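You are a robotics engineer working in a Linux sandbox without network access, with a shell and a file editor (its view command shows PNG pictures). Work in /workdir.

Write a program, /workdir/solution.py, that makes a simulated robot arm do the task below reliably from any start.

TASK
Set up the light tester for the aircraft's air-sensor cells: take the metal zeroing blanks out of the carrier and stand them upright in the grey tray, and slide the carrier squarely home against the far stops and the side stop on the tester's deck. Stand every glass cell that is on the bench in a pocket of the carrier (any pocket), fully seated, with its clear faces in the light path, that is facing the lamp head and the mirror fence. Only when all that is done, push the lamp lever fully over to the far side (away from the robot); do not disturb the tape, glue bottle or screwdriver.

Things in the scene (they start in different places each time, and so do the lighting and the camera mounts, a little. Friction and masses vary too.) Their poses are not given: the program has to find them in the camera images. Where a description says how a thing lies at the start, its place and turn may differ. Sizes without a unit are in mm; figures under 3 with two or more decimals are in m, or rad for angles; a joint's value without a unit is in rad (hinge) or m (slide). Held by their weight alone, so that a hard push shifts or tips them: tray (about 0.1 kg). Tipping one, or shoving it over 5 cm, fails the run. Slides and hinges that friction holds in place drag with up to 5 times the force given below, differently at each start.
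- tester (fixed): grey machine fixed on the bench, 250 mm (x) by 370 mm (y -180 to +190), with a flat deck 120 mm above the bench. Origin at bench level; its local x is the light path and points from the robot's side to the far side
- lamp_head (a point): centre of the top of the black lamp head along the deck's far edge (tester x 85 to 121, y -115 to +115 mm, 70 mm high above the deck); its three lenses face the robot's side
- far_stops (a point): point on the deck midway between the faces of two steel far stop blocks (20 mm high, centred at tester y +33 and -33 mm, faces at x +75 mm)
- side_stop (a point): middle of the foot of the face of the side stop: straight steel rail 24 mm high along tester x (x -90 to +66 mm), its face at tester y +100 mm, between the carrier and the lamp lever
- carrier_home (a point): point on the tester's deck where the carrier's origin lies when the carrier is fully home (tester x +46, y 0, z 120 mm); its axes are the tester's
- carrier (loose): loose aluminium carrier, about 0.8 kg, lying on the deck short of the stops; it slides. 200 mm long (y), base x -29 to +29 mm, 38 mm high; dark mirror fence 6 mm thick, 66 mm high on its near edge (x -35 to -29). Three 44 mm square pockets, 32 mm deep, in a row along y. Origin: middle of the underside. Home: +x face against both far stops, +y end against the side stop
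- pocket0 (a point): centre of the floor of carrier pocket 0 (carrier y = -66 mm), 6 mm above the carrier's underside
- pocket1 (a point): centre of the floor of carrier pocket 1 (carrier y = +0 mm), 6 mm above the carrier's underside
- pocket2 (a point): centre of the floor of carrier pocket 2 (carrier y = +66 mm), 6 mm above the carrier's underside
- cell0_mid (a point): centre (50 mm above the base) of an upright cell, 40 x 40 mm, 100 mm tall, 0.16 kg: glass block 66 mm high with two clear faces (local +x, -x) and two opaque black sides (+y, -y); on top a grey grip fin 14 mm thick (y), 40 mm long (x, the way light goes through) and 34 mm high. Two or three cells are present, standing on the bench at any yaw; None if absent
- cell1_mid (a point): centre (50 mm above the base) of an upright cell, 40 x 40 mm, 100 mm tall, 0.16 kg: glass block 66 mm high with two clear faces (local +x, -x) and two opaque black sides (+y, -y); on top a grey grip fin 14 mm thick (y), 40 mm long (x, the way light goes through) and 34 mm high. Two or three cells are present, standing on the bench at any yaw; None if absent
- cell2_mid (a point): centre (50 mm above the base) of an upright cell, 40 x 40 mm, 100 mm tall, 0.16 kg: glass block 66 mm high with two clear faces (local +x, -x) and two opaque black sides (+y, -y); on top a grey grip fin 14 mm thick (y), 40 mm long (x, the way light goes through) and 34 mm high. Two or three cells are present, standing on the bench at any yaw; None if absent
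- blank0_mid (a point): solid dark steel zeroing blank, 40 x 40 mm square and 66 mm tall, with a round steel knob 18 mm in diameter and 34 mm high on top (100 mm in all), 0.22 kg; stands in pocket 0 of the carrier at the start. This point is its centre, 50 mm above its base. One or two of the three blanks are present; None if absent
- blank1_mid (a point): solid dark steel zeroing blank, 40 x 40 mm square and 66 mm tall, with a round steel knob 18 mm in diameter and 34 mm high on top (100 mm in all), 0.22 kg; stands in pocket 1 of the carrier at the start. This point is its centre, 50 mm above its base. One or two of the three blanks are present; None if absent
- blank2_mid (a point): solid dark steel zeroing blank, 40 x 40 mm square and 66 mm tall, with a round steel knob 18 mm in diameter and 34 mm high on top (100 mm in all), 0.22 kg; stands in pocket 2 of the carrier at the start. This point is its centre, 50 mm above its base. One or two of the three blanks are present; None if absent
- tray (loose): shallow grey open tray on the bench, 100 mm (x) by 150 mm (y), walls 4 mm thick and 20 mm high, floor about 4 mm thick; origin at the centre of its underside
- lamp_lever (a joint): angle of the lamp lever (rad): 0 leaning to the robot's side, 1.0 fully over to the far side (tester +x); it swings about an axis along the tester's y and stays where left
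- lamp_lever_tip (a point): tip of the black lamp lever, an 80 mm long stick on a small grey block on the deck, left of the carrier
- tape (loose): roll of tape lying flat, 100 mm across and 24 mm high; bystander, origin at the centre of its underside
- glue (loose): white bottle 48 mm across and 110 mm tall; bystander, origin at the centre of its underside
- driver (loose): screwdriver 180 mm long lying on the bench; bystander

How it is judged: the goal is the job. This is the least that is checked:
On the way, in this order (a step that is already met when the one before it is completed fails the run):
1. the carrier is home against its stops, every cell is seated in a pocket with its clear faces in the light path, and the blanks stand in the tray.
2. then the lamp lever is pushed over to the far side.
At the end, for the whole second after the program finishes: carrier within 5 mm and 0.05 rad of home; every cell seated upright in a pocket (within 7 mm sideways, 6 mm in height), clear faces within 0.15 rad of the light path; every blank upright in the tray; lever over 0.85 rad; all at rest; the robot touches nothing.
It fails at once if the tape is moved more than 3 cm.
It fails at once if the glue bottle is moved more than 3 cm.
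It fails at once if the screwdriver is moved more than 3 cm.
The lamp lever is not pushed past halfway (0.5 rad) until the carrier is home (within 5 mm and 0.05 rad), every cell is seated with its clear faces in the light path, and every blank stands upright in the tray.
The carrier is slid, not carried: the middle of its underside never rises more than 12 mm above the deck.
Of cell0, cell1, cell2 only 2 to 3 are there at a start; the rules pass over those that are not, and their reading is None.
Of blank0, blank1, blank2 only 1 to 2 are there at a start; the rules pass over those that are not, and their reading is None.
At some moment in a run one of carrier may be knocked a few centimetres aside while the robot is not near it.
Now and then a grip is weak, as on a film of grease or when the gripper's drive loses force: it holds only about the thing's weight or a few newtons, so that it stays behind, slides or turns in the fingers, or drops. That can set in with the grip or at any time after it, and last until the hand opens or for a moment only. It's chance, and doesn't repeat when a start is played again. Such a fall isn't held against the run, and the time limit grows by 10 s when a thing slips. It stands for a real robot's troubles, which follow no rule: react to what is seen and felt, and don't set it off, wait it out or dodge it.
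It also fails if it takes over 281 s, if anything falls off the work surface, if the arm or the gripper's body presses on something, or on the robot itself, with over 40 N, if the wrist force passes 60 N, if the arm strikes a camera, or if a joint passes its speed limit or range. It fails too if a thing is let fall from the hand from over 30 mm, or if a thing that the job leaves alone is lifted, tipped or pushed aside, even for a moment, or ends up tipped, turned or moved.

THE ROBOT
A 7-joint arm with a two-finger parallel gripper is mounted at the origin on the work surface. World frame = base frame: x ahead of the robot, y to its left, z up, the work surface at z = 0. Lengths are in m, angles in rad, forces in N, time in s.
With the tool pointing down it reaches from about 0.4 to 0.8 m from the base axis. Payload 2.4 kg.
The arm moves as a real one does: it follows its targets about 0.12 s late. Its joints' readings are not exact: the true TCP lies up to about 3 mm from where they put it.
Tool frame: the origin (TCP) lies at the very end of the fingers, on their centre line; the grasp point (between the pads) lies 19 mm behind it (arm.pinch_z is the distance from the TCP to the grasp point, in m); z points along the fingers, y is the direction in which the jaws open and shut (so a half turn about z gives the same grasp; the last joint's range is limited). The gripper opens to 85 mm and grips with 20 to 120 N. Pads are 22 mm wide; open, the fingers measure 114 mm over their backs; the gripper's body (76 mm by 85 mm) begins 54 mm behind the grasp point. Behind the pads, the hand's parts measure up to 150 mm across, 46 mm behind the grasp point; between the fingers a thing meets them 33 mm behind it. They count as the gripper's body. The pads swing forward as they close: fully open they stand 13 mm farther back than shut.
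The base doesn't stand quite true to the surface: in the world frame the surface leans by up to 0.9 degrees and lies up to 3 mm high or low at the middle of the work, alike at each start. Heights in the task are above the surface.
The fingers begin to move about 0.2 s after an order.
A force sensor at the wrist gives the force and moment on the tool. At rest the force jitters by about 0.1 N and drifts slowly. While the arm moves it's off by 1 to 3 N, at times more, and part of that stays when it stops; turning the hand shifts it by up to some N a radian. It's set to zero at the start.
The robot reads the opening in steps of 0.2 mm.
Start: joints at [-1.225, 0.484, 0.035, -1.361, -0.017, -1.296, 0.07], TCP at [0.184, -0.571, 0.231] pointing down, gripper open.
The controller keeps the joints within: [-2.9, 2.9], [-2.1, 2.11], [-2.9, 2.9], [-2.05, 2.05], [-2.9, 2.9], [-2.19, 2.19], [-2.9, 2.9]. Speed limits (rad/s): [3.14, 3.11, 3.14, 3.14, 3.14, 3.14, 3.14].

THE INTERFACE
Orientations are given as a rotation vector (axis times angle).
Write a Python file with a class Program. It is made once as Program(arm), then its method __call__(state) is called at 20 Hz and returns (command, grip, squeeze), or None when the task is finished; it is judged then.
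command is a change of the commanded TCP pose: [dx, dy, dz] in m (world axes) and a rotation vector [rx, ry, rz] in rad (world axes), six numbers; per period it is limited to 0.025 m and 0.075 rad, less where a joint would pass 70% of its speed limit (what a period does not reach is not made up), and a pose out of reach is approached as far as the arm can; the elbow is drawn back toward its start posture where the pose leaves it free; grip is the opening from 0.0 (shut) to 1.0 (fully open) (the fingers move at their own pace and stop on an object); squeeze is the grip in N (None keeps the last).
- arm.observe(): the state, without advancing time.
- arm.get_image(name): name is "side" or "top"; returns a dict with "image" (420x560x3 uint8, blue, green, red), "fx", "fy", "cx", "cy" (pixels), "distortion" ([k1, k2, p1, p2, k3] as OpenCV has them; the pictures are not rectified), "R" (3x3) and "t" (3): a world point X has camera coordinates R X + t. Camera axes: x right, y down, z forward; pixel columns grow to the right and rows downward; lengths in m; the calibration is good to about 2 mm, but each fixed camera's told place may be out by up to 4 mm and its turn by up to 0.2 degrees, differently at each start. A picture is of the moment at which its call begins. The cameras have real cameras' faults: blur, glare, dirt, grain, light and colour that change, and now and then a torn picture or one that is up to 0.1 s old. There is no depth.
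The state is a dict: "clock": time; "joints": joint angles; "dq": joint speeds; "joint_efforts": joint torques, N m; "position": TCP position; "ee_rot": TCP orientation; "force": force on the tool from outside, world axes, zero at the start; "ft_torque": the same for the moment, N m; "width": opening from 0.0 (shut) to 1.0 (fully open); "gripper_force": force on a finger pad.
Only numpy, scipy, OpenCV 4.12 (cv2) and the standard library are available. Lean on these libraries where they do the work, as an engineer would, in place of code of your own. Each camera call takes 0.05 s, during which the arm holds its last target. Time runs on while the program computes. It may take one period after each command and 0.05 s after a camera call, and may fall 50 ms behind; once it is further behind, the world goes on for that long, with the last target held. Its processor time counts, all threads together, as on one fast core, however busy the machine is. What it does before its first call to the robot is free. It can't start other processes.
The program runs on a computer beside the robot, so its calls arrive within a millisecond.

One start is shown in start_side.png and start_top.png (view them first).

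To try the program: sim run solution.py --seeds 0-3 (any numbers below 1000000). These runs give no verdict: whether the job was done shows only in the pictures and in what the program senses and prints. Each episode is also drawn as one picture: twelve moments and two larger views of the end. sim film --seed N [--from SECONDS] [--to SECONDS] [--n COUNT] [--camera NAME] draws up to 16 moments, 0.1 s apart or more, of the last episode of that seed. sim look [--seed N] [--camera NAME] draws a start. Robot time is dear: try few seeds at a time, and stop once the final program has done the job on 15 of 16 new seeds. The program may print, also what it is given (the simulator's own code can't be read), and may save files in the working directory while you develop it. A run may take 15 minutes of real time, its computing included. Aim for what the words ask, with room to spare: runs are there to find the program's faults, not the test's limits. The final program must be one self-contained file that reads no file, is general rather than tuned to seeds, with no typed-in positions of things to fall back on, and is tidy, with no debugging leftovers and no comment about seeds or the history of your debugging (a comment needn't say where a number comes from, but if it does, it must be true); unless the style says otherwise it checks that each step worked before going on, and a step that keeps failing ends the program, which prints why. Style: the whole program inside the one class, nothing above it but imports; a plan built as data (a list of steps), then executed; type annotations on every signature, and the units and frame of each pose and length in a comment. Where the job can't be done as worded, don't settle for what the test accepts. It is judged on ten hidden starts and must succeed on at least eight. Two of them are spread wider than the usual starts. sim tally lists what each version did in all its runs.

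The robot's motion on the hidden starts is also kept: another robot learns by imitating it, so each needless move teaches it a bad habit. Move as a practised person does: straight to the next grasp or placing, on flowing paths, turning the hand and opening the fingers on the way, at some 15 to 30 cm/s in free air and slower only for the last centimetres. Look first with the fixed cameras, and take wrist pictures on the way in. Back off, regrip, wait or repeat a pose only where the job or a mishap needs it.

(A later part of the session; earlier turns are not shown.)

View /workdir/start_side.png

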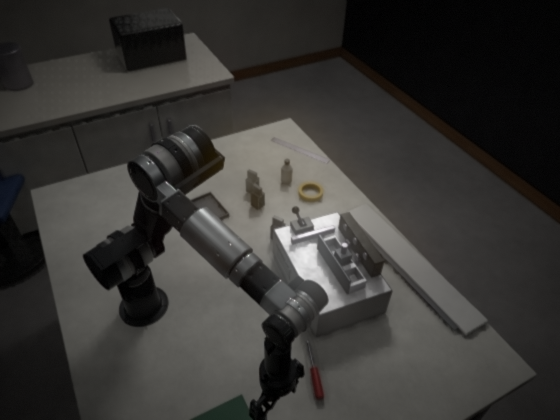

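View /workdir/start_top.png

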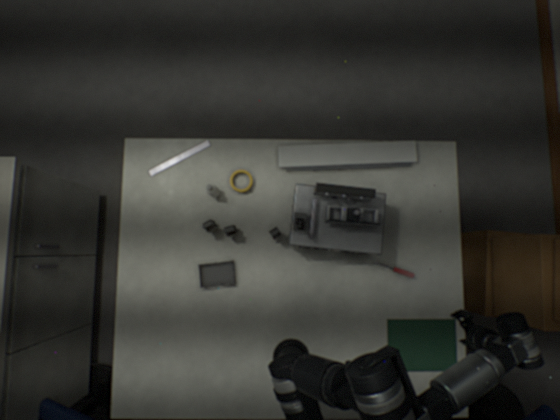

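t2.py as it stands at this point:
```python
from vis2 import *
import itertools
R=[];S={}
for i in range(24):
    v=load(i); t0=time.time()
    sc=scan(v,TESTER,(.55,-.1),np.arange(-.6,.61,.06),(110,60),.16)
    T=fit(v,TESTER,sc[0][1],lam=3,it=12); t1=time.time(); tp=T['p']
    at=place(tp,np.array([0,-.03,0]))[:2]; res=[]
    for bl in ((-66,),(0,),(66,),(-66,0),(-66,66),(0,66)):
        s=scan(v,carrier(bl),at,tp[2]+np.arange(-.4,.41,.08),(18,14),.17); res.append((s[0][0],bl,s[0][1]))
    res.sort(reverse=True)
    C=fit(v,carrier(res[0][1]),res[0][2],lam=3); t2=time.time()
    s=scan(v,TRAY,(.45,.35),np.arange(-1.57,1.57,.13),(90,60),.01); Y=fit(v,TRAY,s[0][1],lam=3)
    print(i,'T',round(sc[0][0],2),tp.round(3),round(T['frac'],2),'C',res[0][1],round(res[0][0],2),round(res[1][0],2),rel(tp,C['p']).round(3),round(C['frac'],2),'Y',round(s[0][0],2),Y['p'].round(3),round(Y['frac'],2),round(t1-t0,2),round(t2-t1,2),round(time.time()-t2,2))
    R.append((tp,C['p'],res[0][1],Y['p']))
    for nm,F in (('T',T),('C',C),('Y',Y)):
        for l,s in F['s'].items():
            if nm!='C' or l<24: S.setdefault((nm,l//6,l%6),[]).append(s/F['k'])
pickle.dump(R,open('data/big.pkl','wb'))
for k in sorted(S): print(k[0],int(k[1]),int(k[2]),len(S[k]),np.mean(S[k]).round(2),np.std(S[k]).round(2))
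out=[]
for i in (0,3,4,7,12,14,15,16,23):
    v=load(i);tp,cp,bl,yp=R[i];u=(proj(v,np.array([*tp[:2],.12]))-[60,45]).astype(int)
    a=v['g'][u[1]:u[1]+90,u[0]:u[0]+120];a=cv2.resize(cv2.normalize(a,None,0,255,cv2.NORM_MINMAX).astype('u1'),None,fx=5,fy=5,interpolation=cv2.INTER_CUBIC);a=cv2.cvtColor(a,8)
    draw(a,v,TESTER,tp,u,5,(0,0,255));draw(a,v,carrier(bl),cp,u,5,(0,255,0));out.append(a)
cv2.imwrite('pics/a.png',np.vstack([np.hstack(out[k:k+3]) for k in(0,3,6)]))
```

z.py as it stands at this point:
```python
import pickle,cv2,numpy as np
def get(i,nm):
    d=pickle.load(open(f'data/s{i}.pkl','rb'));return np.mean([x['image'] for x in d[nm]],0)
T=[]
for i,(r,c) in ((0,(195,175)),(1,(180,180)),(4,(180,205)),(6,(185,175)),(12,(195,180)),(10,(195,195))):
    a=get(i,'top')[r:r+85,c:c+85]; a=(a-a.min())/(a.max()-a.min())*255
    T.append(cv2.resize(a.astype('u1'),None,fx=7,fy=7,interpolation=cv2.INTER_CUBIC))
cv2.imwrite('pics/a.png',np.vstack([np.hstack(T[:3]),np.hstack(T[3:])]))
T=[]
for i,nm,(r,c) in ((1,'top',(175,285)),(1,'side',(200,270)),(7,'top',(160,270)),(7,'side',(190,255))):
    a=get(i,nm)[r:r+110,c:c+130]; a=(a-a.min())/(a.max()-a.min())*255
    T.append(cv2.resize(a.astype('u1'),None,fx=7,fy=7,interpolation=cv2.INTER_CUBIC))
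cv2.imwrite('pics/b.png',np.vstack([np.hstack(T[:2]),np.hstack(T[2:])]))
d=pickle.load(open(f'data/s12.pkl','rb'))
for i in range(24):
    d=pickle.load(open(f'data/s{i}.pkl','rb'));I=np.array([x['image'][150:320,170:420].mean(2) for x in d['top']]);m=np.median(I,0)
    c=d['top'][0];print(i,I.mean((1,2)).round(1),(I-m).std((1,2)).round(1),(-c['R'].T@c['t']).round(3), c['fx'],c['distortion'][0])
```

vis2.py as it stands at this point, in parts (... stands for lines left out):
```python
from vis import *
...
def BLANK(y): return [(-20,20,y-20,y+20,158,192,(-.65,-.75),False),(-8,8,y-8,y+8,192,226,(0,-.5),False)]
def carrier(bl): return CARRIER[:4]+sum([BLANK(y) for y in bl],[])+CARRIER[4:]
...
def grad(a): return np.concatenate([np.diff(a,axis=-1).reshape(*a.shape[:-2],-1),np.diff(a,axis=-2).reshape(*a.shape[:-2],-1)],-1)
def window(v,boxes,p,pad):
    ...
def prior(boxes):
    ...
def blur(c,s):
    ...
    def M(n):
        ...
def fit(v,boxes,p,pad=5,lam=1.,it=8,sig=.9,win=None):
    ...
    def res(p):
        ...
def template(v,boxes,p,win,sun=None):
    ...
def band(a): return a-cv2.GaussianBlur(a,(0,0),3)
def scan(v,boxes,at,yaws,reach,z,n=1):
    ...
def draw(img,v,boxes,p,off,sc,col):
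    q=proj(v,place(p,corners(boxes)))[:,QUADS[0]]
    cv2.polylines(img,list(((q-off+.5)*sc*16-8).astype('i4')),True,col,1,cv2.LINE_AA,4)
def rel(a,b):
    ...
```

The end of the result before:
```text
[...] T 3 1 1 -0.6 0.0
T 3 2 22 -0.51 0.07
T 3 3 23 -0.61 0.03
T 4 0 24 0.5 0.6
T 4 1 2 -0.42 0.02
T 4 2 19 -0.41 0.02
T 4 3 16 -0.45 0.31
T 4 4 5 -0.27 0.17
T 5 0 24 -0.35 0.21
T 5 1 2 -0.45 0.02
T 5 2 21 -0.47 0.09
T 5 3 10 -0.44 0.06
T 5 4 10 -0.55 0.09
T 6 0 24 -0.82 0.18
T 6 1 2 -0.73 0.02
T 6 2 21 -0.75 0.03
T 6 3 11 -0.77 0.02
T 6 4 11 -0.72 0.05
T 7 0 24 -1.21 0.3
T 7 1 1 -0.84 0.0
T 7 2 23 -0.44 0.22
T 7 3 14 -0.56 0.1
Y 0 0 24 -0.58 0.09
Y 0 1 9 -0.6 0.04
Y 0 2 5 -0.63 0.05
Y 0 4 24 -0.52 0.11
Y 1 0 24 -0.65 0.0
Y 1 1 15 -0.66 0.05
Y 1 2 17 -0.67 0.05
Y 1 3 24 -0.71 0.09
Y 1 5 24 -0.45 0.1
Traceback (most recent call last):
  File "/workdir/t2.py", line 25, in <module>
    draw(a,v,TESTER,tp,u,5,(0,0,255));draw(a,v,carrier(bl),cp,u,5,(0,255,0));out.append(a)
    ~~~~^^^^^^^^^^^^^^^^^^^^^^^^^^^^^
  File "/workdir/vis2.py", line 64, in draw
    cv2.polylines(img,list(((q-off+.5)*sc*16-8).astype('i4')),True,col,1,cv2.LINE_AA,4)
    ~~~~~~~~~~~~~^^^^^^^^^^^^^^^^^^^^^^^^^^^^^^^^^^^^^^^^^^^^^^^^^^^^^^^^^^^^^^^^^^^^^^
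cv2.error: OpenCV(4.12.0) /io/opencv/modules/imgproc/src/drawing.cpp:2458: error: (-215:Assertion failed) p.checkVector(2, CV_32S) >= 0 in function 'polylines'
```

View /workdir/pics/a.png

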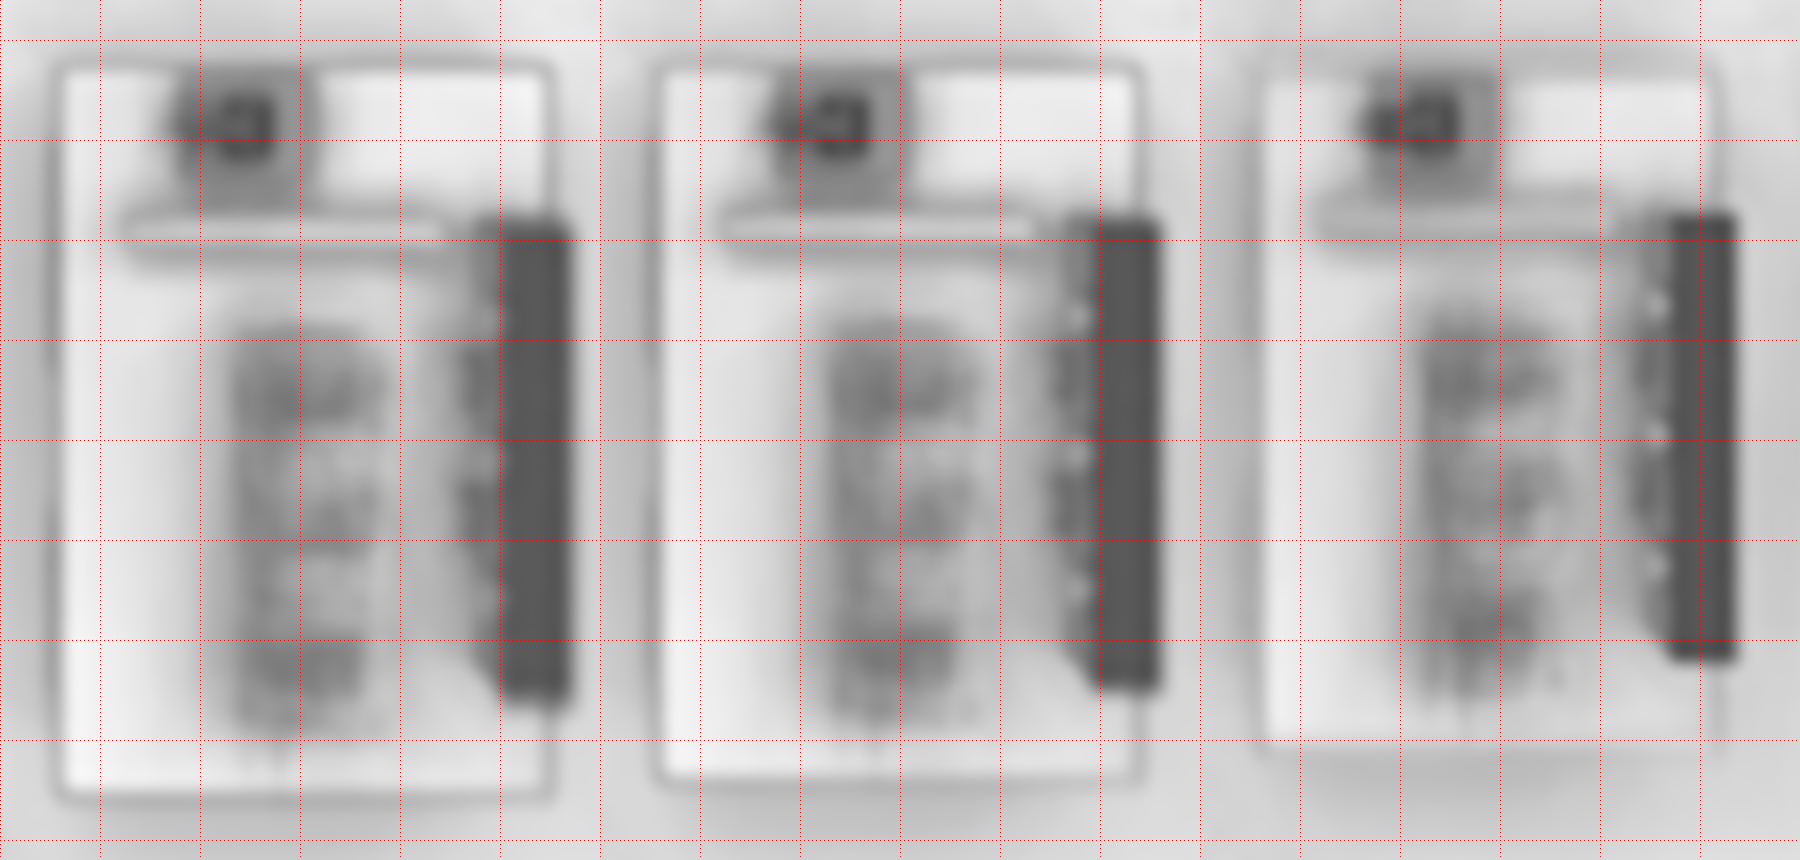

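```bash
cd /workdir; sed -i "s/list(((q-off+.5)\*sc\*16-8).astype('i4'))/list(np.ascontiguousarray((q-off+.5)*sc*16-8,'i4'))/" vis2.py
cat > t2.py <<'E'
from vis2 import *
R=[];S={}
for i in range(24):
    v=load(i); t0=time.time()
    sc=scan(v,TESTER[2:],(.55,-.1),np.arange(-.6,.61,.06),(110,60),.16)
    T=fit(v,TESTER,sc[0][1],lam=3,it=12); t1=time.time(); tp=T['p']
    at=place(tp,np.array([0,-.03,0]))[:2]; res=[]
    for bl in ((-66,),(0,),(66,),(-66,0),(-66,66),(0,66)):
        s=scan(v,carrier(bl),at,tp[2]+np.arange(-.4,.41,.08),(18,14),.17); res.append((s[0][0],bl,s[0][1]))
    res.sort(reverse=True); w=window(v,carrier((-66,66)),res[0][2],5)
    F=sorted([(fit(v,carrier(r[1]),res[0][2],lam=30,win=w,it=4),r[1]) for r in res],key=lambda f:-f[0]['gain'])
    C=fit(v,carrier(F[0][1]),F[0][0]['p'],lam=3); t2=time.time()
    s=scan(v,TRAY,(.45,.35),np.arange(-1.57,1.57,.13),(90,60),.01); Y=fit(v,TRAY,s[0][1],lam=3)
    print(i,'T',round(sc[0][0],2),tp.round(3),round(T['frac'],2),'C',res[0][1],F[0][1],round(F[0][0]['frac'],2),round(F[1][0]['frac'],2),rel(tp,C['p']).round(3),round(C['frac'],2),round(t2-t1,2))
    R.append((tp,C['p'],F[0][1],Y['p']))
pickle.dump(R,open('data/big.pkl','wb'))
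out=[]
for i in (0,3,4,7,12,14,15,16,23):
    v=load(i);tp,cp,bl,yp=R[i];u=(proj(v,np.array([*tp[:2],.12]))-[60,45]).astype(int)
    a=v['g'][u[1]:u[1]+90,u[0]:u[0]+120];a=cv2.resize(cv2.normalize(a,None,0,255,cv2.NORM_MINMAX).astype('u1'),None,fx=5,fy=5,interpolation=cv2.INTER_CUBIC);a=cv2.cvtColor(a,8)
    draw(a,v,TESTER,tp,u,5,(0,0,255));draw(a,v,carrier(bl),cp,u,5,(0,255,0));out.append(a)
cv2.imwrite('pics/a.png',np.vstack([np.hstack(out[k:k+3]) for k in(0,3,6)]))
E
python3 t2.py
cat > t3.py <<'E'
from vis2 import *
from scipy.ndimage import maximum_filter
B=pickle.load(open('data/big.pkl','rb')); tiles=[]; S={}; OUT=[]
def back(v,u,z):
    h=np.linalg.solve(v['P']@np.array([[1,0,0],[0,1,0],[0,0,z],[0,0,1]]),np.c_[u,np.ones(len(u))].T); return (h[:2]/h[2]).T
for i in range(24):
    v=load(i); tp,cp,bl,yp=B[i]; t0=time.time()
    L=np.log(v['g']+10); D=cv2.GaussianBlur(cv2.morphologyEx(cv2.GaussianBlur(L,(0,0),1),cv2.MORPH_BLACKHAT,cv2.getStructuringElement(2,(19,19))),(0,0),2.2)
    r,c=np.nonzero((D==maximum_filter(D,9))&(D>.04)); xy=back(v,np.c_[c,r],.06); cand=[]
    for k in np.argsort(-D[r,c]):
        p=np.r_[xy[k],0]; a=rel(tp,p); b=rel(yp,p)
        if not(.3<np.hypot(*p[:2])<.88 and .2<p[0]<.85 and -.45<p[1]<.7): continue
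        if abs(a[0])<.14 and -.195<a[1]<.205 or abs(b[0])<.06 and abs(b[1])<.085: continue
        cand.append((D[r[k],c[k]],p))
    cand=cand[:7]; res=[]
    for d,p in cand:
        s=scan(v,CELL,p[:2],np.arange(0,3.14,np.pi/12),(4,4),.06); res.append((s[0][0],d,s))
    res.sort(key=lambda r:-r[0]*r[1]**.5)
    # sun
    best=(-1,)
    for ang in np.arange(0,6.28,np.pi/8):
        sun=.75*np.array([np.cos(ang),np.sin(ang)])
        g=sum(fit(v,CELL,np.r_[r[2][0][1],sun],it=0,pad=18,lam=10)['frac'] for r in res[:2])
        if g>best[0]: best=(g,sun)
    sun=np.mean([fit(v,CELL,np.r_[r[2][0][1],best[1]],it=6,pad=22,lam=10)['p'][3:] for r in res[:2]],0)
    print(i,'sun',sun.round(2)); O=[]
    for n,(m,d,s) in enumerate(res[:5]):
        w=window(v,CELL,s[0][1],5); p0=s[0][1]
        F=sorted([fit(v,CELL,np.r_[p0[:2],p0[2]+a,sun],win=w,lam=3,it=6) for a in np.arange(4)*np.pi/4],key=lambda f:-f['gain'])
        f=F[0]; alt=[g['frac'] for g in F if abs(np.sin(g['p'][2]-f['p'][2]))>.4]
        G=fit(v,GLUE,np.r_[p0,sun],win=w,lam=3,it=6)
        print('   ',n,'D %.2f ncc %.2f'%(d,m),f['p'].round(3),'frac %.2f alt %.2f glue %.2f k %.2f'%(f['frac'],max(alt+[0]),G['frac'],f['k']/np.percentile(v['g'][w[1]:w[3],w[0]:w[2]],80)))
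        if n<2:
            for l,x in f['s'].items(): S.setdefault((l//6,min(l%6,1+(l%6>2))),[]).append(x/f['k'])
        O.append(f['p'])
        if n<4:
            u=(proj(v,np.array([*f['p'][:2],.06]))-15).astype(int)
            a=v['g'][u[1]:u[1]+30,u[0]:u[0]+30];a=cv2.resize(cv2.normalize(a,None,0,255,cv2.NORM_MINMAX).astype('u1'),None,fx=5,fy=5,interpolation=cv2.INTER_CUBIC);a=cv2.cvtColor(a,8)
            draw(a,v,CELL,f['p'],u,5,(0,0,255));cv2.putText(a,f'{i}.{n}',(2,14),0,.5,(0,200,0),2);tiles.append(a)
    while len(tiles)%4: tiles.append(tiles[-1]*0)
    print('   t',time.time()-t0)
for k in sorted(S): print(k,np.mean(S[k]).round(2),np.std(S[k]).round(2))
cv2.imwrite('pics/b.png',np.vstack([np.hstack(tiles[k:k+12]) for k in range(0,96,12)]))
E
python3 t3.py
```

View /workdir/pics/a.png

View /workdir/pics/b.png

```text
0 T 0.36 [ 0.501 -0.092 -0.196] 0.32 C (0, 66) (0, 66) 0.51 0.46 [ 0.013 -0.026  0.071] 0.55 0.18
1 T 0.43 [ 0.545 -0.206  0.176] 0.32 C (-66,) (-66,) 0.45 0.4 [-0.    -0.042 -0.018] 0.48 0.2
2 T 0.54 [ 0.576 -0.216 -0.174] 0.45 C (-66,) (-66,) 0.44 0.34 [ 0.008 -0.035 -0.123] 0.53 0.19
3 T 0.46 [ 0.596 -0.124 -0.171] 0.31 C (66,) (66,) 0.4 0.3 [ 0.009 -0.045 -0.098] 0.45 0.19
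4 T 0.44 [ 0.511 -0.042  0.034] 0.35 C (-66,) (-66, 66) 0.46 0.45 [-0.007 -0.041 -0.088] 0.47 0.16
5 T 0.41 [ 0.538 -0.132 -0.091] 0.4 C (-66, 0) (-66, 0) 0.41 0.35 [-0.009 -0.042 -0.13 ] 0.51 0.18
6 T 0.48 [ 0.523 -0.113 -0.109] 0.4 C (-66, 66) (-66, 66) 0.53 0.43 [-0.001 -0.027  0.102] 0.62 0.16
7 T 0.39 [ 0.619 -0.146  0.109] 0.32 C (-66,) (-66,) 0.52 0.42 [ 0.011 -0.025  0.123] 0.57 0.18
8 T 0.4 [ 0.555 -0.234 -0.046] 0.36 C (-66, 0) (-66, 0) 0.41 0.33 [ 0.02  -0.036 -0.053] 0.52 0.18
9 T 0.36 [ 0.661 -0.354  0.031] 0.13 C (-66, 66) (66,) 0.02 0.01 [-0.056 -0.11  -0.105] 0.03 0.19
10 T 0.44 [ 0.543  0.007 -0.126] 0.33 C (-66,) (-66,) 0.38 0.36 [ 0.    -0.047 -0.114] 0.42 0.18
11 T 0.4 [ 0.514 -0.077 -0.14 ] 0.31 C (-66, 66) (-66, 66) 0.5 0.44 [ 0.005 -0.048  0.109] 0.55 0.16
12 T 0.5 [ 0.533 -0.087 -0.189] 0.44 C (66,) (66,) 0.38 0.31 [-0.005 -0.027 -0.116] 0.5 0.19
13 T 0.44 [ 0.501 -0.051 -0.098] 0.34 C (0,) (0,) 0.45 0.42 [-0.007 -0.027 -0.145] 0.47 0.18
14 T 0.46 [ 0.322 -0.131  0.143] 0.19 C (-66,) (-66,) 0.06 0.06 [ 0.017 -0.062 -0.128] 0.13 0.19
15 T 0.53 [ 0.318  0.001 -0.188] 0.14 C (-66, 0) (-66, 0) 0.03 0.03 [-0.031 -0.078  0.097] 0.04 0.19
16 T 0.42 [ 0.515 -0.207 -0.067] 0.31 C (0, 66) (0, 66) 0.49 0.42 [ 0.009 -0.055  0.116] 0.56 0.17
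17 T 0.43 [ 0.549 -0.269 -0.056] 0.35 C (-66,) (-66,) 0.49 0.39 [-0.002 -0.043  0.038] 0.54 0.18
18 T 0.36 [ 0.32  -0.048 -0.141] 0.13 C (0, 66) (0, 66) 0.05 0.04 [-0.041  0.002  0.259] 0.07 0.18
19 T 0.37 [ 0.544 -0.218  0.009] 0.3 C (66,) (66,) 0.27 0.21 [ 0.002 -0.053  0.155] 0.31 0.18
20 T 0.49 [ 0.529 -0.025 -0.169] 0.43 C (-66,) (-66,) 0.54 0.52 [-0.002 -0.032  0.007] 0.57 0.15
21 T 0.48 [ 0.496 -0.213 -0.165] 0.4 C (66,) (66,) 0.35 0.27 [ 0.01  -0.026 -0.128] 0.42 0.19
22 T 0.48 [ 0.35  -0.103  0.066] 0.23 C (0, 66) (66,) 0.02 0.02 [-0.051  0.007 -0.109] 0.03 0.18
23 T 0.38 [ 0.52  -0.066 -0.158] 0.36 C (0,) (0,) 0.44 0.39 [ 0.008 -0.03  -0.088] 0.49 0.18
0 sun [-0.29  0.54]
    0 D 0.67 ncc 0.56 [ 0.433  0.144  1.545 -0.303  0.506] frac 0.54 alt 0.51 glue 0.52 k 0.80
    1 D 0.31 ncc 0.57 [ 0.472  0.433  1.061 -0.25   0.356] frac 0.52 alt 0.39 glue 0.34 k 0.29
    2 D 0.26 ncc 0.41 [ 0.727  0.319  4.639 -0.18   0.266] frac 0.39 alt 0.17 glue 0.44 k 0.26
    3 D 0.28 ncc 0.26 [ 0.804 -0.013  1.518  0.002  0.702] frac 0.31 alt 0.20 glue 0.14 k 0.19
    4 D 0.27 ncc 0.25 [ 0.817 -0.31   1.505  0.063  0.56 ] frac 0.33 alt 0.17 glue 0.09 k 0.18
   t 0.5217726230621338
1 sun [ 0.67 -0.33]
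    0 D 0.72 ncc 0.82 [ 0.515  0.405  1.324  0.688 -0.276] frac 0.86 alt 0.72 glue 0.49 k 0.80
    1 D 0.57 ncc 0.82 [ 0.532  0.125  1.153  1.025 -0.605] frac 0.84 alt 0.75 glue 0.64 k 0.68
    2 D 0.57 ncc 0.80 [ 0.645  0.274  0.669  0.67  -0.335] frac 0.81 alt 0.68 glue 0.43 k 0.71
    3 D 0.55 ncc 0.40 [ 0.347 -0.371 -0.036  0.159 -0.538] frac 0.29 alt 0.25 glue 0.13 k 0.42
    4 D 0.35 ncc 0.49 [ 0.721  0.325  4.815  0.685 -0.349] frac 0.35 alt 0.34 glue 0.31 k 0.31
   t 0.5173633098602295
2 sun [-0.17 -0.66]
    0 D 0.65 ncc 0.83 [ 0.598  0.228  1.276 -0.113 -0.703] frac 0.90 alt 0.77 glue 0.61 k 0.81
    1 D 0.74 ncc 0.65 [ 0.551  0.373  1.604 -0.163 -0.527] frac 0.89 alt 0.75 glue 0.60 k 0.82
    2 D 0.41 ncc 0.55 [ 0.767  0.291  1.197  0.048 -0.569] frac 0.69 alt 0.58 glue 0.43 k 0.53
    3 D 0.46 ncc 0.50 [ 0.768  0.291  1.217  0.043 -0.606] frac 0.69 alt 0.52 glue 0.64 k 0.53
    4 D 0.55 ncc 0.44 [ 0.344 -0.433  1.407 -0.11  -0.647] frac 0.39 alt 0.33 glue 0.41 k 0.50
   t 0.540966272354126
3 sun [0.91 0.14]
    0 D 0.58 ncc 0.81 [0.691 0.199 0.689 0.932 0.167] frac 0.83 alt 0.75 glue 0.50 k 0.71
    1 D 0.50 ncc 0.83 [0.429 0.088 1.309 0.753 0.11 ] frac 0.83 alt 0.65 glue 0.52 k 0.67
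    2 D 0.37 ncc 0.65 [0.753 0.328 3.371 0.829 0.303] frac 0.52 alt 0.49 glue 0.37 k 0.39
    3 D 0.54 ncc 0.53 [ 0.366 -0.42   1.38   0.857  0.531] frac 0.40 alt 0.31 glue 0.35 k 0.45
    4 D 0.66 ncc 0.47 [ 0.713 -0.263  1.558 -3.599 -0.233] frac 0.37 alt 0.33 glue 0.32 k 0.59
   t 0.47510766983032227
4 sun [-0.59 -0.53]
    0 D 0.64 ncc 0.80 [ 0.39   0.213  1.996 -0.396 -0.4  ] frac 0.90 alt 0.72 glue 0.55 k 0.80
    1 D 0.69 ncc 0.69 [ 0.559  0.304  1.798 -0.506 -0.496] frac 0.72 alt 0.54 glue 0.43 k 0.75
    2 D 0.69 ncc 0.69 [ 0.633  0.257  0.369 -0.324 -0.423] frac 0.69 alt 0.53 glue 0.41 k 0.70
    3 D 0.39 ncc 0.64 [ 0.724  0.328  3.641 -0.361 -0.447] frac 0.70 alt 0.68 glue 0.53 k 0.47
    4 D 0.43 ncc 0.41 [ 0.767  0.207  2.408 -0.601 -0.897] frac 0.36 alt 0.34 glue 0.45 k 0.11
   t 0.48435139656066895
5 sun [ 0.2  -0.57]
    0 D 0.65 ncc 0.74 [ 0.548  0.423  2.373  0.16  -0.423] frac 0.83 alt 0.66 glue 0.50 k 0.73
    1 D 0.71 ncc 0.67 [ 0.352  0.255  0.95   0.136 -0.579] frac 0.87 alt 0.73 glue 0.61 k 0.71
    2 D 0.54 ncc 0.45 [ 0.289 -0.428  5.433  0.029 -0.39 ] frac 0.28 alt 0.25 glue 0.15 k 0.29
    3 D 0.42 ncc 0.42 [ 0.771  0.223 -0.012  0.188 -0.389] frac 0.32 alt 0.28 glue 0.29 k 0.09
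    4 D 0.42 ncc 0.39 [ 0.736  0.285  2.506  0.779 -0.623] frac 0.27 alt 0.25 glue 0.20 k 0.20
   t 0.4979226589202881
6 sun [-0.79 -0.04]
    0 D 0.76 ncc 0.81 [ 0.527  0.293  0.83  -1.7   -0.187] frac 0.88 alt 0.73 glue 0.55 k 0.82
    1 D 0.89 ncc 0.71 [ 4.360e-01  4.430e-01  2.356e+00 -7.370e-01  1.000e-03] frac 0.87 alt 0.65 glue 0.55 k 0.78
    2 D 0.86 ncc 0.59 [ 0.66   0.221  2.484 -0.352 -0.05 ] frac 0.47 alt 0.42 glue 0.39 k 0.80
    3 D 0.53 ncc 0.59 [ 0.725  0.297  0.227 -0.548 -0.025] frac 0.67 alt 0.54 glue 0.54 k 0.59
    4 D 0.61 ncc 0.50 [ 0.283 -0.445  4.377  9.36   0.379] frac 0.28 alt 0.27 glue 0.21 k 0.41
   t 0.517625093460083
7 sun [ 0.31 -0.55]
    0 D 0.54 ncc 0.72 [ 0.579  0.214  0.362  0.271 -0.436] frac 0.73 alt 0.56 glue 0.37 k 0.57
    1 D 0.67 ncc 0.56 [ 0.589  0.375  0.125  0.337 -0.599] frac 0.64 alt 0.50 glue 0.41 k 0.59
    2 D 0.48 ncc 0.43 [ 0.356 -0.459  5.321  0.093 -0.38 ] frac 0.25 alt 0.20 glue 0.15 k 0.24
    3 D 0.31 ncc 0.45 [ 0.745  0.311  2.036  0.408 -0.652] frac 0.42 alt 0.33 glue 0.53 k 0.34
    4 D 0.30 ncc 0.39 [ 0.768  0.25   2.939  0.35  -0.638] frac 0.28 alt 0.27 glue 0.23 k 0.24
   t 0.45604515075683594
8 sun [0.83 0.06]
    0 D 0.62 ncc 0.86 [0.539 0.227 2.981 0.88  0.004] frac 0.89 alt 0.79 glue 0.65 k 0.69
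    1 D 0.76 ncc 0.75 [0.488 0.377 1.074 0.824 0.094] frac 0.86 alt 0.68 glue 0.51 k 0.78
    2 D 0.79 ncc 0.72 [0.35  0.296 0.445 0.734 0.062] frac 0.89 alt 0.72 glue 0.63 k 0.89
    3 D 0.63 ncc 0.39 [ 0.326 -0.455  2.285 -0.62   0.113] frac 0.33 alt 0.19 glue 0.19 k 0.37
    4 D 0.44 ncc 0.33 [ 0.811 -0.183  1.532  0.372 -0.028] frac 0.23 alt 0.15 glue 0.12 k 0.21
   t 0.49878931045532227
9 sun [-0.28 -0.61]
    0 D 0.50 ncc 0.81 [ 0.555  0.239  1.084 -0.205 -0.582] frac 0.78 alt 0.63 glue 0.48 k 0.58
    1 D 0.69 ncc 0.54 [ 0.431  0.03   2.694  0.165 -0.926] frac 0.30 alt 0.28 glue 0.23 k 0.81
    2 D 0.48 ncc 0.60 [ 0.632  0.12   5.165 -0.211  0.096] frac 0.58 alt 0.27 glue 0.29 k 0.42
    3 D 0.59 ncc 0.53 [ 0.602 -0.027  1.736  0.151 -1.78 ] frac 0.33 alt 0.27 glue 0.24 k 0.51
    4 D 0.82 ncc 0.41 [ 0.516 -0.124  4.741 -0.261 -0.374] frac 0.31 alt 0.28 glue 0.41 k 0.66
   t 0.47852420806884766
10 sun [-0.17  0.8 ]
    0 D 0.49 ncc 0.81 [ 0.374  0.24   1.879 -0.281  0.979] frac 0.79 alt 0.68 glue 0.52 k 0.63
    1 D 0.48 ncc 0.72 [ 0.613  0.329  1.969 -0.112  1.212] frac 0.71 alt 0.56 glue 0.51 k 0.54
    2 D 0.44 ncc 0.46 [ 0.308 -0.368  4.448  0.045 -0.974] frac 0.31 alt 0.25 glue 0.24 k 0.39
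    3 D 0.29 ncc 0.48 [0.736 0.423 1.766 0.073 0.842] frac 0.39 alt 0.36 glue 0.23 k 0.36
    4 D 0.32 ncc 0.40 [ 0.745  0.236  1.362 -0.204  1.989] frac 0.26 alt 0.22 glue 0.25 k 0.26
   t 0.4950563907623291
11 sun [ 0.61 -0.52]
    0 D 0.64 ncc 0.80 [ 0.417  0.274  2.584  0.492 -0.35 ] frac 0.72 alt 0.60 glue 0.50 k 0.74
    1 D 0.73 ncc 0.66 [ 0.496  0.216  0.578  0.816 -0.689] frac 0.59 alt 0.43 glue 0.39 k 0.57
    2 D 0.41 ncc 0.42 [ 0.734  0.354  4.41   0.587 -0.476] frac 0.36 alt 0.35 glue 0.33 k 0.34
    3 D 0.30 ncc 0.48 [ 0.709  0.237  0.344  0.358 -0.658] frac 0.33 alt 0.20 glue 0.18 k 0.12
    4 D 0.39 ncc 0.41 [ 0.433 -0.291 -0.024  0.755 -0.152] frac 0.41 alt 0.41 glue 0.39 k 0.42
   t 0.5037713050842285
12 sun [0.7 0.5]
    0 D 0.41 ncc 0.84 [0.532 0.431 0.012 0.703 0.546] frac 0.78 alt 0.68 glue 0.42 k 0.48
    1 D 0.27 ncc 0.75 [0.528 0.245 2.435 0.662 0.396] frac 0.70 alt 0.64 glue 0.50 k 0.39
    2 D 0.19 ncc 0.81 [0.413 0.19  3.066 0.85  0.443] frac 0.77 alt 0.54 glue 0.51 k 0.29
    3 D 0.22 ncc 0.65 [0.753 0.367 3.587 0.647 0.557] frac 0.60 alt 0.57 glue 0.42 k 0.21
    4 D 0.18 ncc 0.29 [0.793 0.01  1.621 0.741 0.725] frac 0.27 alt 0.04 glue 0.14 k 0.13
   t 0.4926419258117676
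13 sun [-0.03 -0.64]
    0 D 0.58 ncc 0.72 [ 0.489  0.179  0.076 -0.092 -0.568] frac 0.54 alt 0.48 glue 0.42 k 0.64
    1 D 0.53 ncc 0.71 [ 0.492  0.339  1.04  -0.032 -0.475] frac 0.73 alt 0.60 glue 0.47 k 0.60
    2 D 0.30 ncc 0.48 [ 0.733  0.136  1.686 -0.269  0.883] frac 0.27 alt 0.24 glue 0.18 k 0.34
    3 D 0.35 ncc 0.39 [ 0.752  0.326  4.792 -0.15   0.366] frac 0.26 alt 0.21 glue 0.19 k 0.26
    4 D 0.31 ncc 0.40 [ 0.755  0.224  4.537 -0.227 -3.67 ] frac 0.33 alt 0.30 glue 0.36 k 0.09
   t 0.4908158779144287
14 sun [-0.55  0.47]
    0 D 0.73 ncc 0.76 [ 0.621  0.139  1.344 -0.59   0.468] frac 0.68 alt 0.54 glue 0.48 k 0.68
    1 D 0.64 ncc 0.78 [ 0.666  0.265  2.538 -0.59   0.543] frac 0.72 alt 0.59 glue 0.49 k 0.82
    2 D 0.65 ncc 0.60 [ 0.616 -0.283  1.728  0.478 -1.331] frac 0.34 alt 0.34 glue 0.30 k 0.51
    3 D 0.53 ncc 0.55 [ 0.712 -0.251  1.918 -0.686  0.392] frac 0.45 alt 0.41 glue 0.38 k 0.64
    4 D 0.47 ncc 0.42 [ 0.585 -0.137  1.828  0.206 -0.11 ] frac 0.27 alt 0.27 glue 0.29 k 0.49
   t 0.4876542091369629
15 sun [-0.28  0.66]
    0 D 0.60 ncc 0.83 [ 0.502  0.165  0.196 -0.274  0.513] frac 0.87 alt 0.74 glue 0.62 k 0.77
    1 D 0.61 ncc 0.59 [ 0.681 -0.104  1.483 -0.217  0.247] frac 0.43 alt 0.35 glue 0.38 k 0.62
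    2 D 0.69 ncc 0.54 [ 0.565 -0.169  1.383 -0.181  0.726] frac 0.30 alt 0.29 glue 0.26 k 0.63
    3 D 0.69 ncc 0.50 [ 0.497 -0.233  3.138  0.112  0.28 ] frac 0.28 alt 0.26 glue 0.15 k 0.63
    4 D 0.61 ncc 0.49 [ 0.654 -0.245  1.428 -0.375  1.865] frac 0.30 alt 0.28 glue 0.24 k 0.47
   t 0.4652116298675537
16 sun [0.24 0.66]
    0 D 0.52 ncc 0.84 [0.648 0.281 1.047 0.213 0.829] frac 0.84 alt 0.70 glue 0.52 k 0.61
    1 D 0.55 ncc 0.58 [0.477 0.114 0.171 0.22  0.428] frac 0.47 alt 0.45 glue 0.38 k 0.48
    2 D 0.30 ncc 0.62 [0.742 0.323 1.46  0.31  0.693] frac 0.47 alt 0.40 glue 0.30 k 0.38
    3 D 0.33 ncc 0.43 [ 0.302 -0.384  4.7   -0.047 -0.708] frac 0.26 alt 0.22 glue 0.15 k 0.32
    4 D 0.33 ncc 0.43 [ 0.308 -0.406  5.397 -0.322  1.569] frac 0.33 alt 0.23 glue 0.24 k 0.29
   t 0.493898868560791
17 sun [ 0.3  -0.45]
    0 D 0.83 ncc 0.77 [ 0.551  0.41   0.628  0.302 -0.409] frac 0.86 alt 0.70 glue 0.57 k 0.80
    1 D 0.84 ncc 0.72 [ 0.594  0.298  2.622  0.239 -0.387] frac 0.76 alt 0.63 glue 0.52 k 0.87
    2 D 0.82 ncc 0.65 [ 0.41   0.235  0.07   0.235 -0.589] frac 0.64 alt 0.52 glue 0.47 k 0.77
    3 D 0.44 ncc 0.52 [ 0.671  0.336  1.688  0.465 -0.582] frac 0.54 alt 0.49 glue 0.62 k 0.46
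    4 D 0.41 ncc 0.37 [ 0.721  0.27   1.553  0.309 -1.561] frac 0.32 alt 0.30 glue 0.23 k 0.11
   t 0.4518609046936035
18 sun [0.84 0.02]
    0 D 0.51 ncc 0.77 [0.607 0.276 1.893 0.789 0.113] frac 0.86 alt 0.76 glue 0.45 k 0.69
    1 D 0.63 ncc 0.64 [ 0.56   0.068  1.253  0.644 -0.027] frac 0.47 alt 0.45 glue 0.39 k 0.61
    2 D 0.51 ncc 0.64 [0.398 0.199 2.235 0.609 0.02 ] frac 0.61 alt 0.44 glue 0.37 k 0.63
    3 D 0.74 ncc 0.52 [ 0.583 -0.24   2.996 -0.135  0.076] frac 0.33 alt 0.24 glue 0.30 k 0.70
    4 D 0.50 ncc 0.56 [ 0.704 -0.038  1.609  2.108 -0.009] frac 0.33 alt 0.30 glue 0.23 k 0.57
   t 0.4687161445617676
19 sun [0.6  0.65]
    0 D 0.59 ncc 0.81 [0.549 0.423 1.32  0.661 0.77 ] frac 0.85 alt 0.74 glue 0.52 k 0.74
    1 D 0.48 ncc 0.87 [0.574 0.14  2.812 0.683 0.797] frac 0.80 alt 0.69 glue 0.58 k 0.54
    2 D 0.36 ncc 0.69 [0.749 0.378 0.838 0.611 0.673] frac 0.50 alt 0.49 glue 0.36 k 0.34
    3 D 0.40 ncc 0.40 [ 0.332 -0.445  4.541  0.127 13.4  ] frac 0.40 alt 0.27 glue 0.22 k 0.43
    4 D 0.27 ncc 0.36 [ 0.765  0.118  1.226 36.218 90.764] frac 0.21 alt 0.15 glue 0.15 k 0.07
   t 0.5048232078552246
20 sun [0.07 0.84]
    0 D 0.63 ncc 0.87 [0.596 0.407 2.324 0.075 0.91 ] frac 0.83 alt 0.76 glue 0.50 k 0.72
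    1 D 0.37 ncc 0.64 [0.549 0.267 0.21  0.052 0.709] frac 0.58 alt 0.47 glue 0.44 k 0.46
    2 D 0.31 ncc 0.55 [0.677 0.368 4.551 0.166 0.609] frac 0.38 alt 0.37 glue 0.26 k 0.37
    3 D 0.27 ncc 0.44 [0.764 0.2   0.261 0.248 0.926] frac 0.23 alt 0.20 glue 0.18 k 0.19
    4 D 0.28 ncc 0.42 [ 0.791  0.124  3.436 -0.09   0.938] frac 0.29 alt 0.28 glue 0.27 k 0.09
   t 0.484783411026001
21 sun [-0.57 -0.2 ]
    0 D 0.67 ncc 0.80 [ 0.531  0.197  0.026 -0.536 -0.166] frac 0.86 alt 0.73 glue 0.64 k 0.73
    1 D 0.72 ncc 0.69 [ 0.475  0.134  2.622 -0.552 -0.242] frac 0.62 alt 0.50 glue 0.43 k 0.71
    2 D 0.46 ncc 0.57 [ 0.7    0.349  0.42  -0.53  -0.062] frac 0.67 alt 0.66 glue 0.56 k 0.52
    3 D 0.48 ncc 0.32 [ 0.82  -0.311  1.541 -0.152 -0.387] frac 0.19 alt 0.14 glue 0.10 k 0.14
    4 D 0.46 ncc 0.30 [ 0.81  -0.099  1.579 -0.42  -0.262] frac 0.17 alt 0.12 glue 0.09 k 0.12
   t 0.49481940269470215
22 sun [-0.57 -0.35]
    0 D 1.11 ncc 0.69 [ 0.574  0.349  2.789 -0.613 -0.293] frac 0.86 alt 0.71 glue 0.60 k 0.94
    1 D 0.82 ncc 0.78 [ 0.577  0.182  0.135 -0.41  -0.336] frac 0.88 alt 0.71 glue 0.58 k 0.80
    2 D 0.57 ncc 0.61 [ 0.342 -0.433  0.022 -0.156  0.237] frac 0.54 alt 0.53 glue 0.58 k 0.45
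    3 D 0.59 ncc 0.47 [ 0.637 -0.282  1.764 -0.634 -0.613] frac 0.37 alt 0.32 glue 0.32 k 0.56
    4 D 0.56 ncc 0.47 [ 0.617 -0.133  0.24  -0.191 -0.259] frac 0.41 alt 0.35 glue 0.37 k 0.68
   t 0.4946863651275635
23 sun [-0.55  0.44]
    0 D 0.56 ncc 0.82 [ 0.655  0.286  2.846 -0.548  0.426] frac 0.77 alt 0.65 glue 0.48 k 0.76
    1 D 0.50 ncc 0.80 [ 0.375  0.308  4.319 -1.2    0.808] frac 0.84 alt 0.65 glue 0.49 k 0.64
    2 D 0.37 ncc 0.66 [ 0.51   0.192  2.478 -0.602  0.378] frac 0.54 alt 0.43 glue 0.39 k 0.57
    3 D 0.40 ncc 0.41 [ 0.725  0.359  2.754 -0.369  0.477] frac 0.41 alt 0.36 glue 0.48 k 0.36
    4 D 0.26 ncc 0.40 [0.751 0.176 0.864 0.311 0.275] frac 0.24 alt 0.19 glue 0.17 k 0.15
   t 0.5106453895568848
(np.int64(0), np.int64(0)) -0.77 0.08
(np.int64(0), np.int64(1)) -0.69 0.05
(np.int64(0), np.int64(2)) -0.63 0.05
(np.int64(1), np.int64(0)) -0.47 0.05
(np.int64(1), np.int64(1)) -0.67 0.04
(np.int64(1), np.int64(2)) -0.7 0.04
(np.int64(2), np.int64(0)) -0.36 0.08
```

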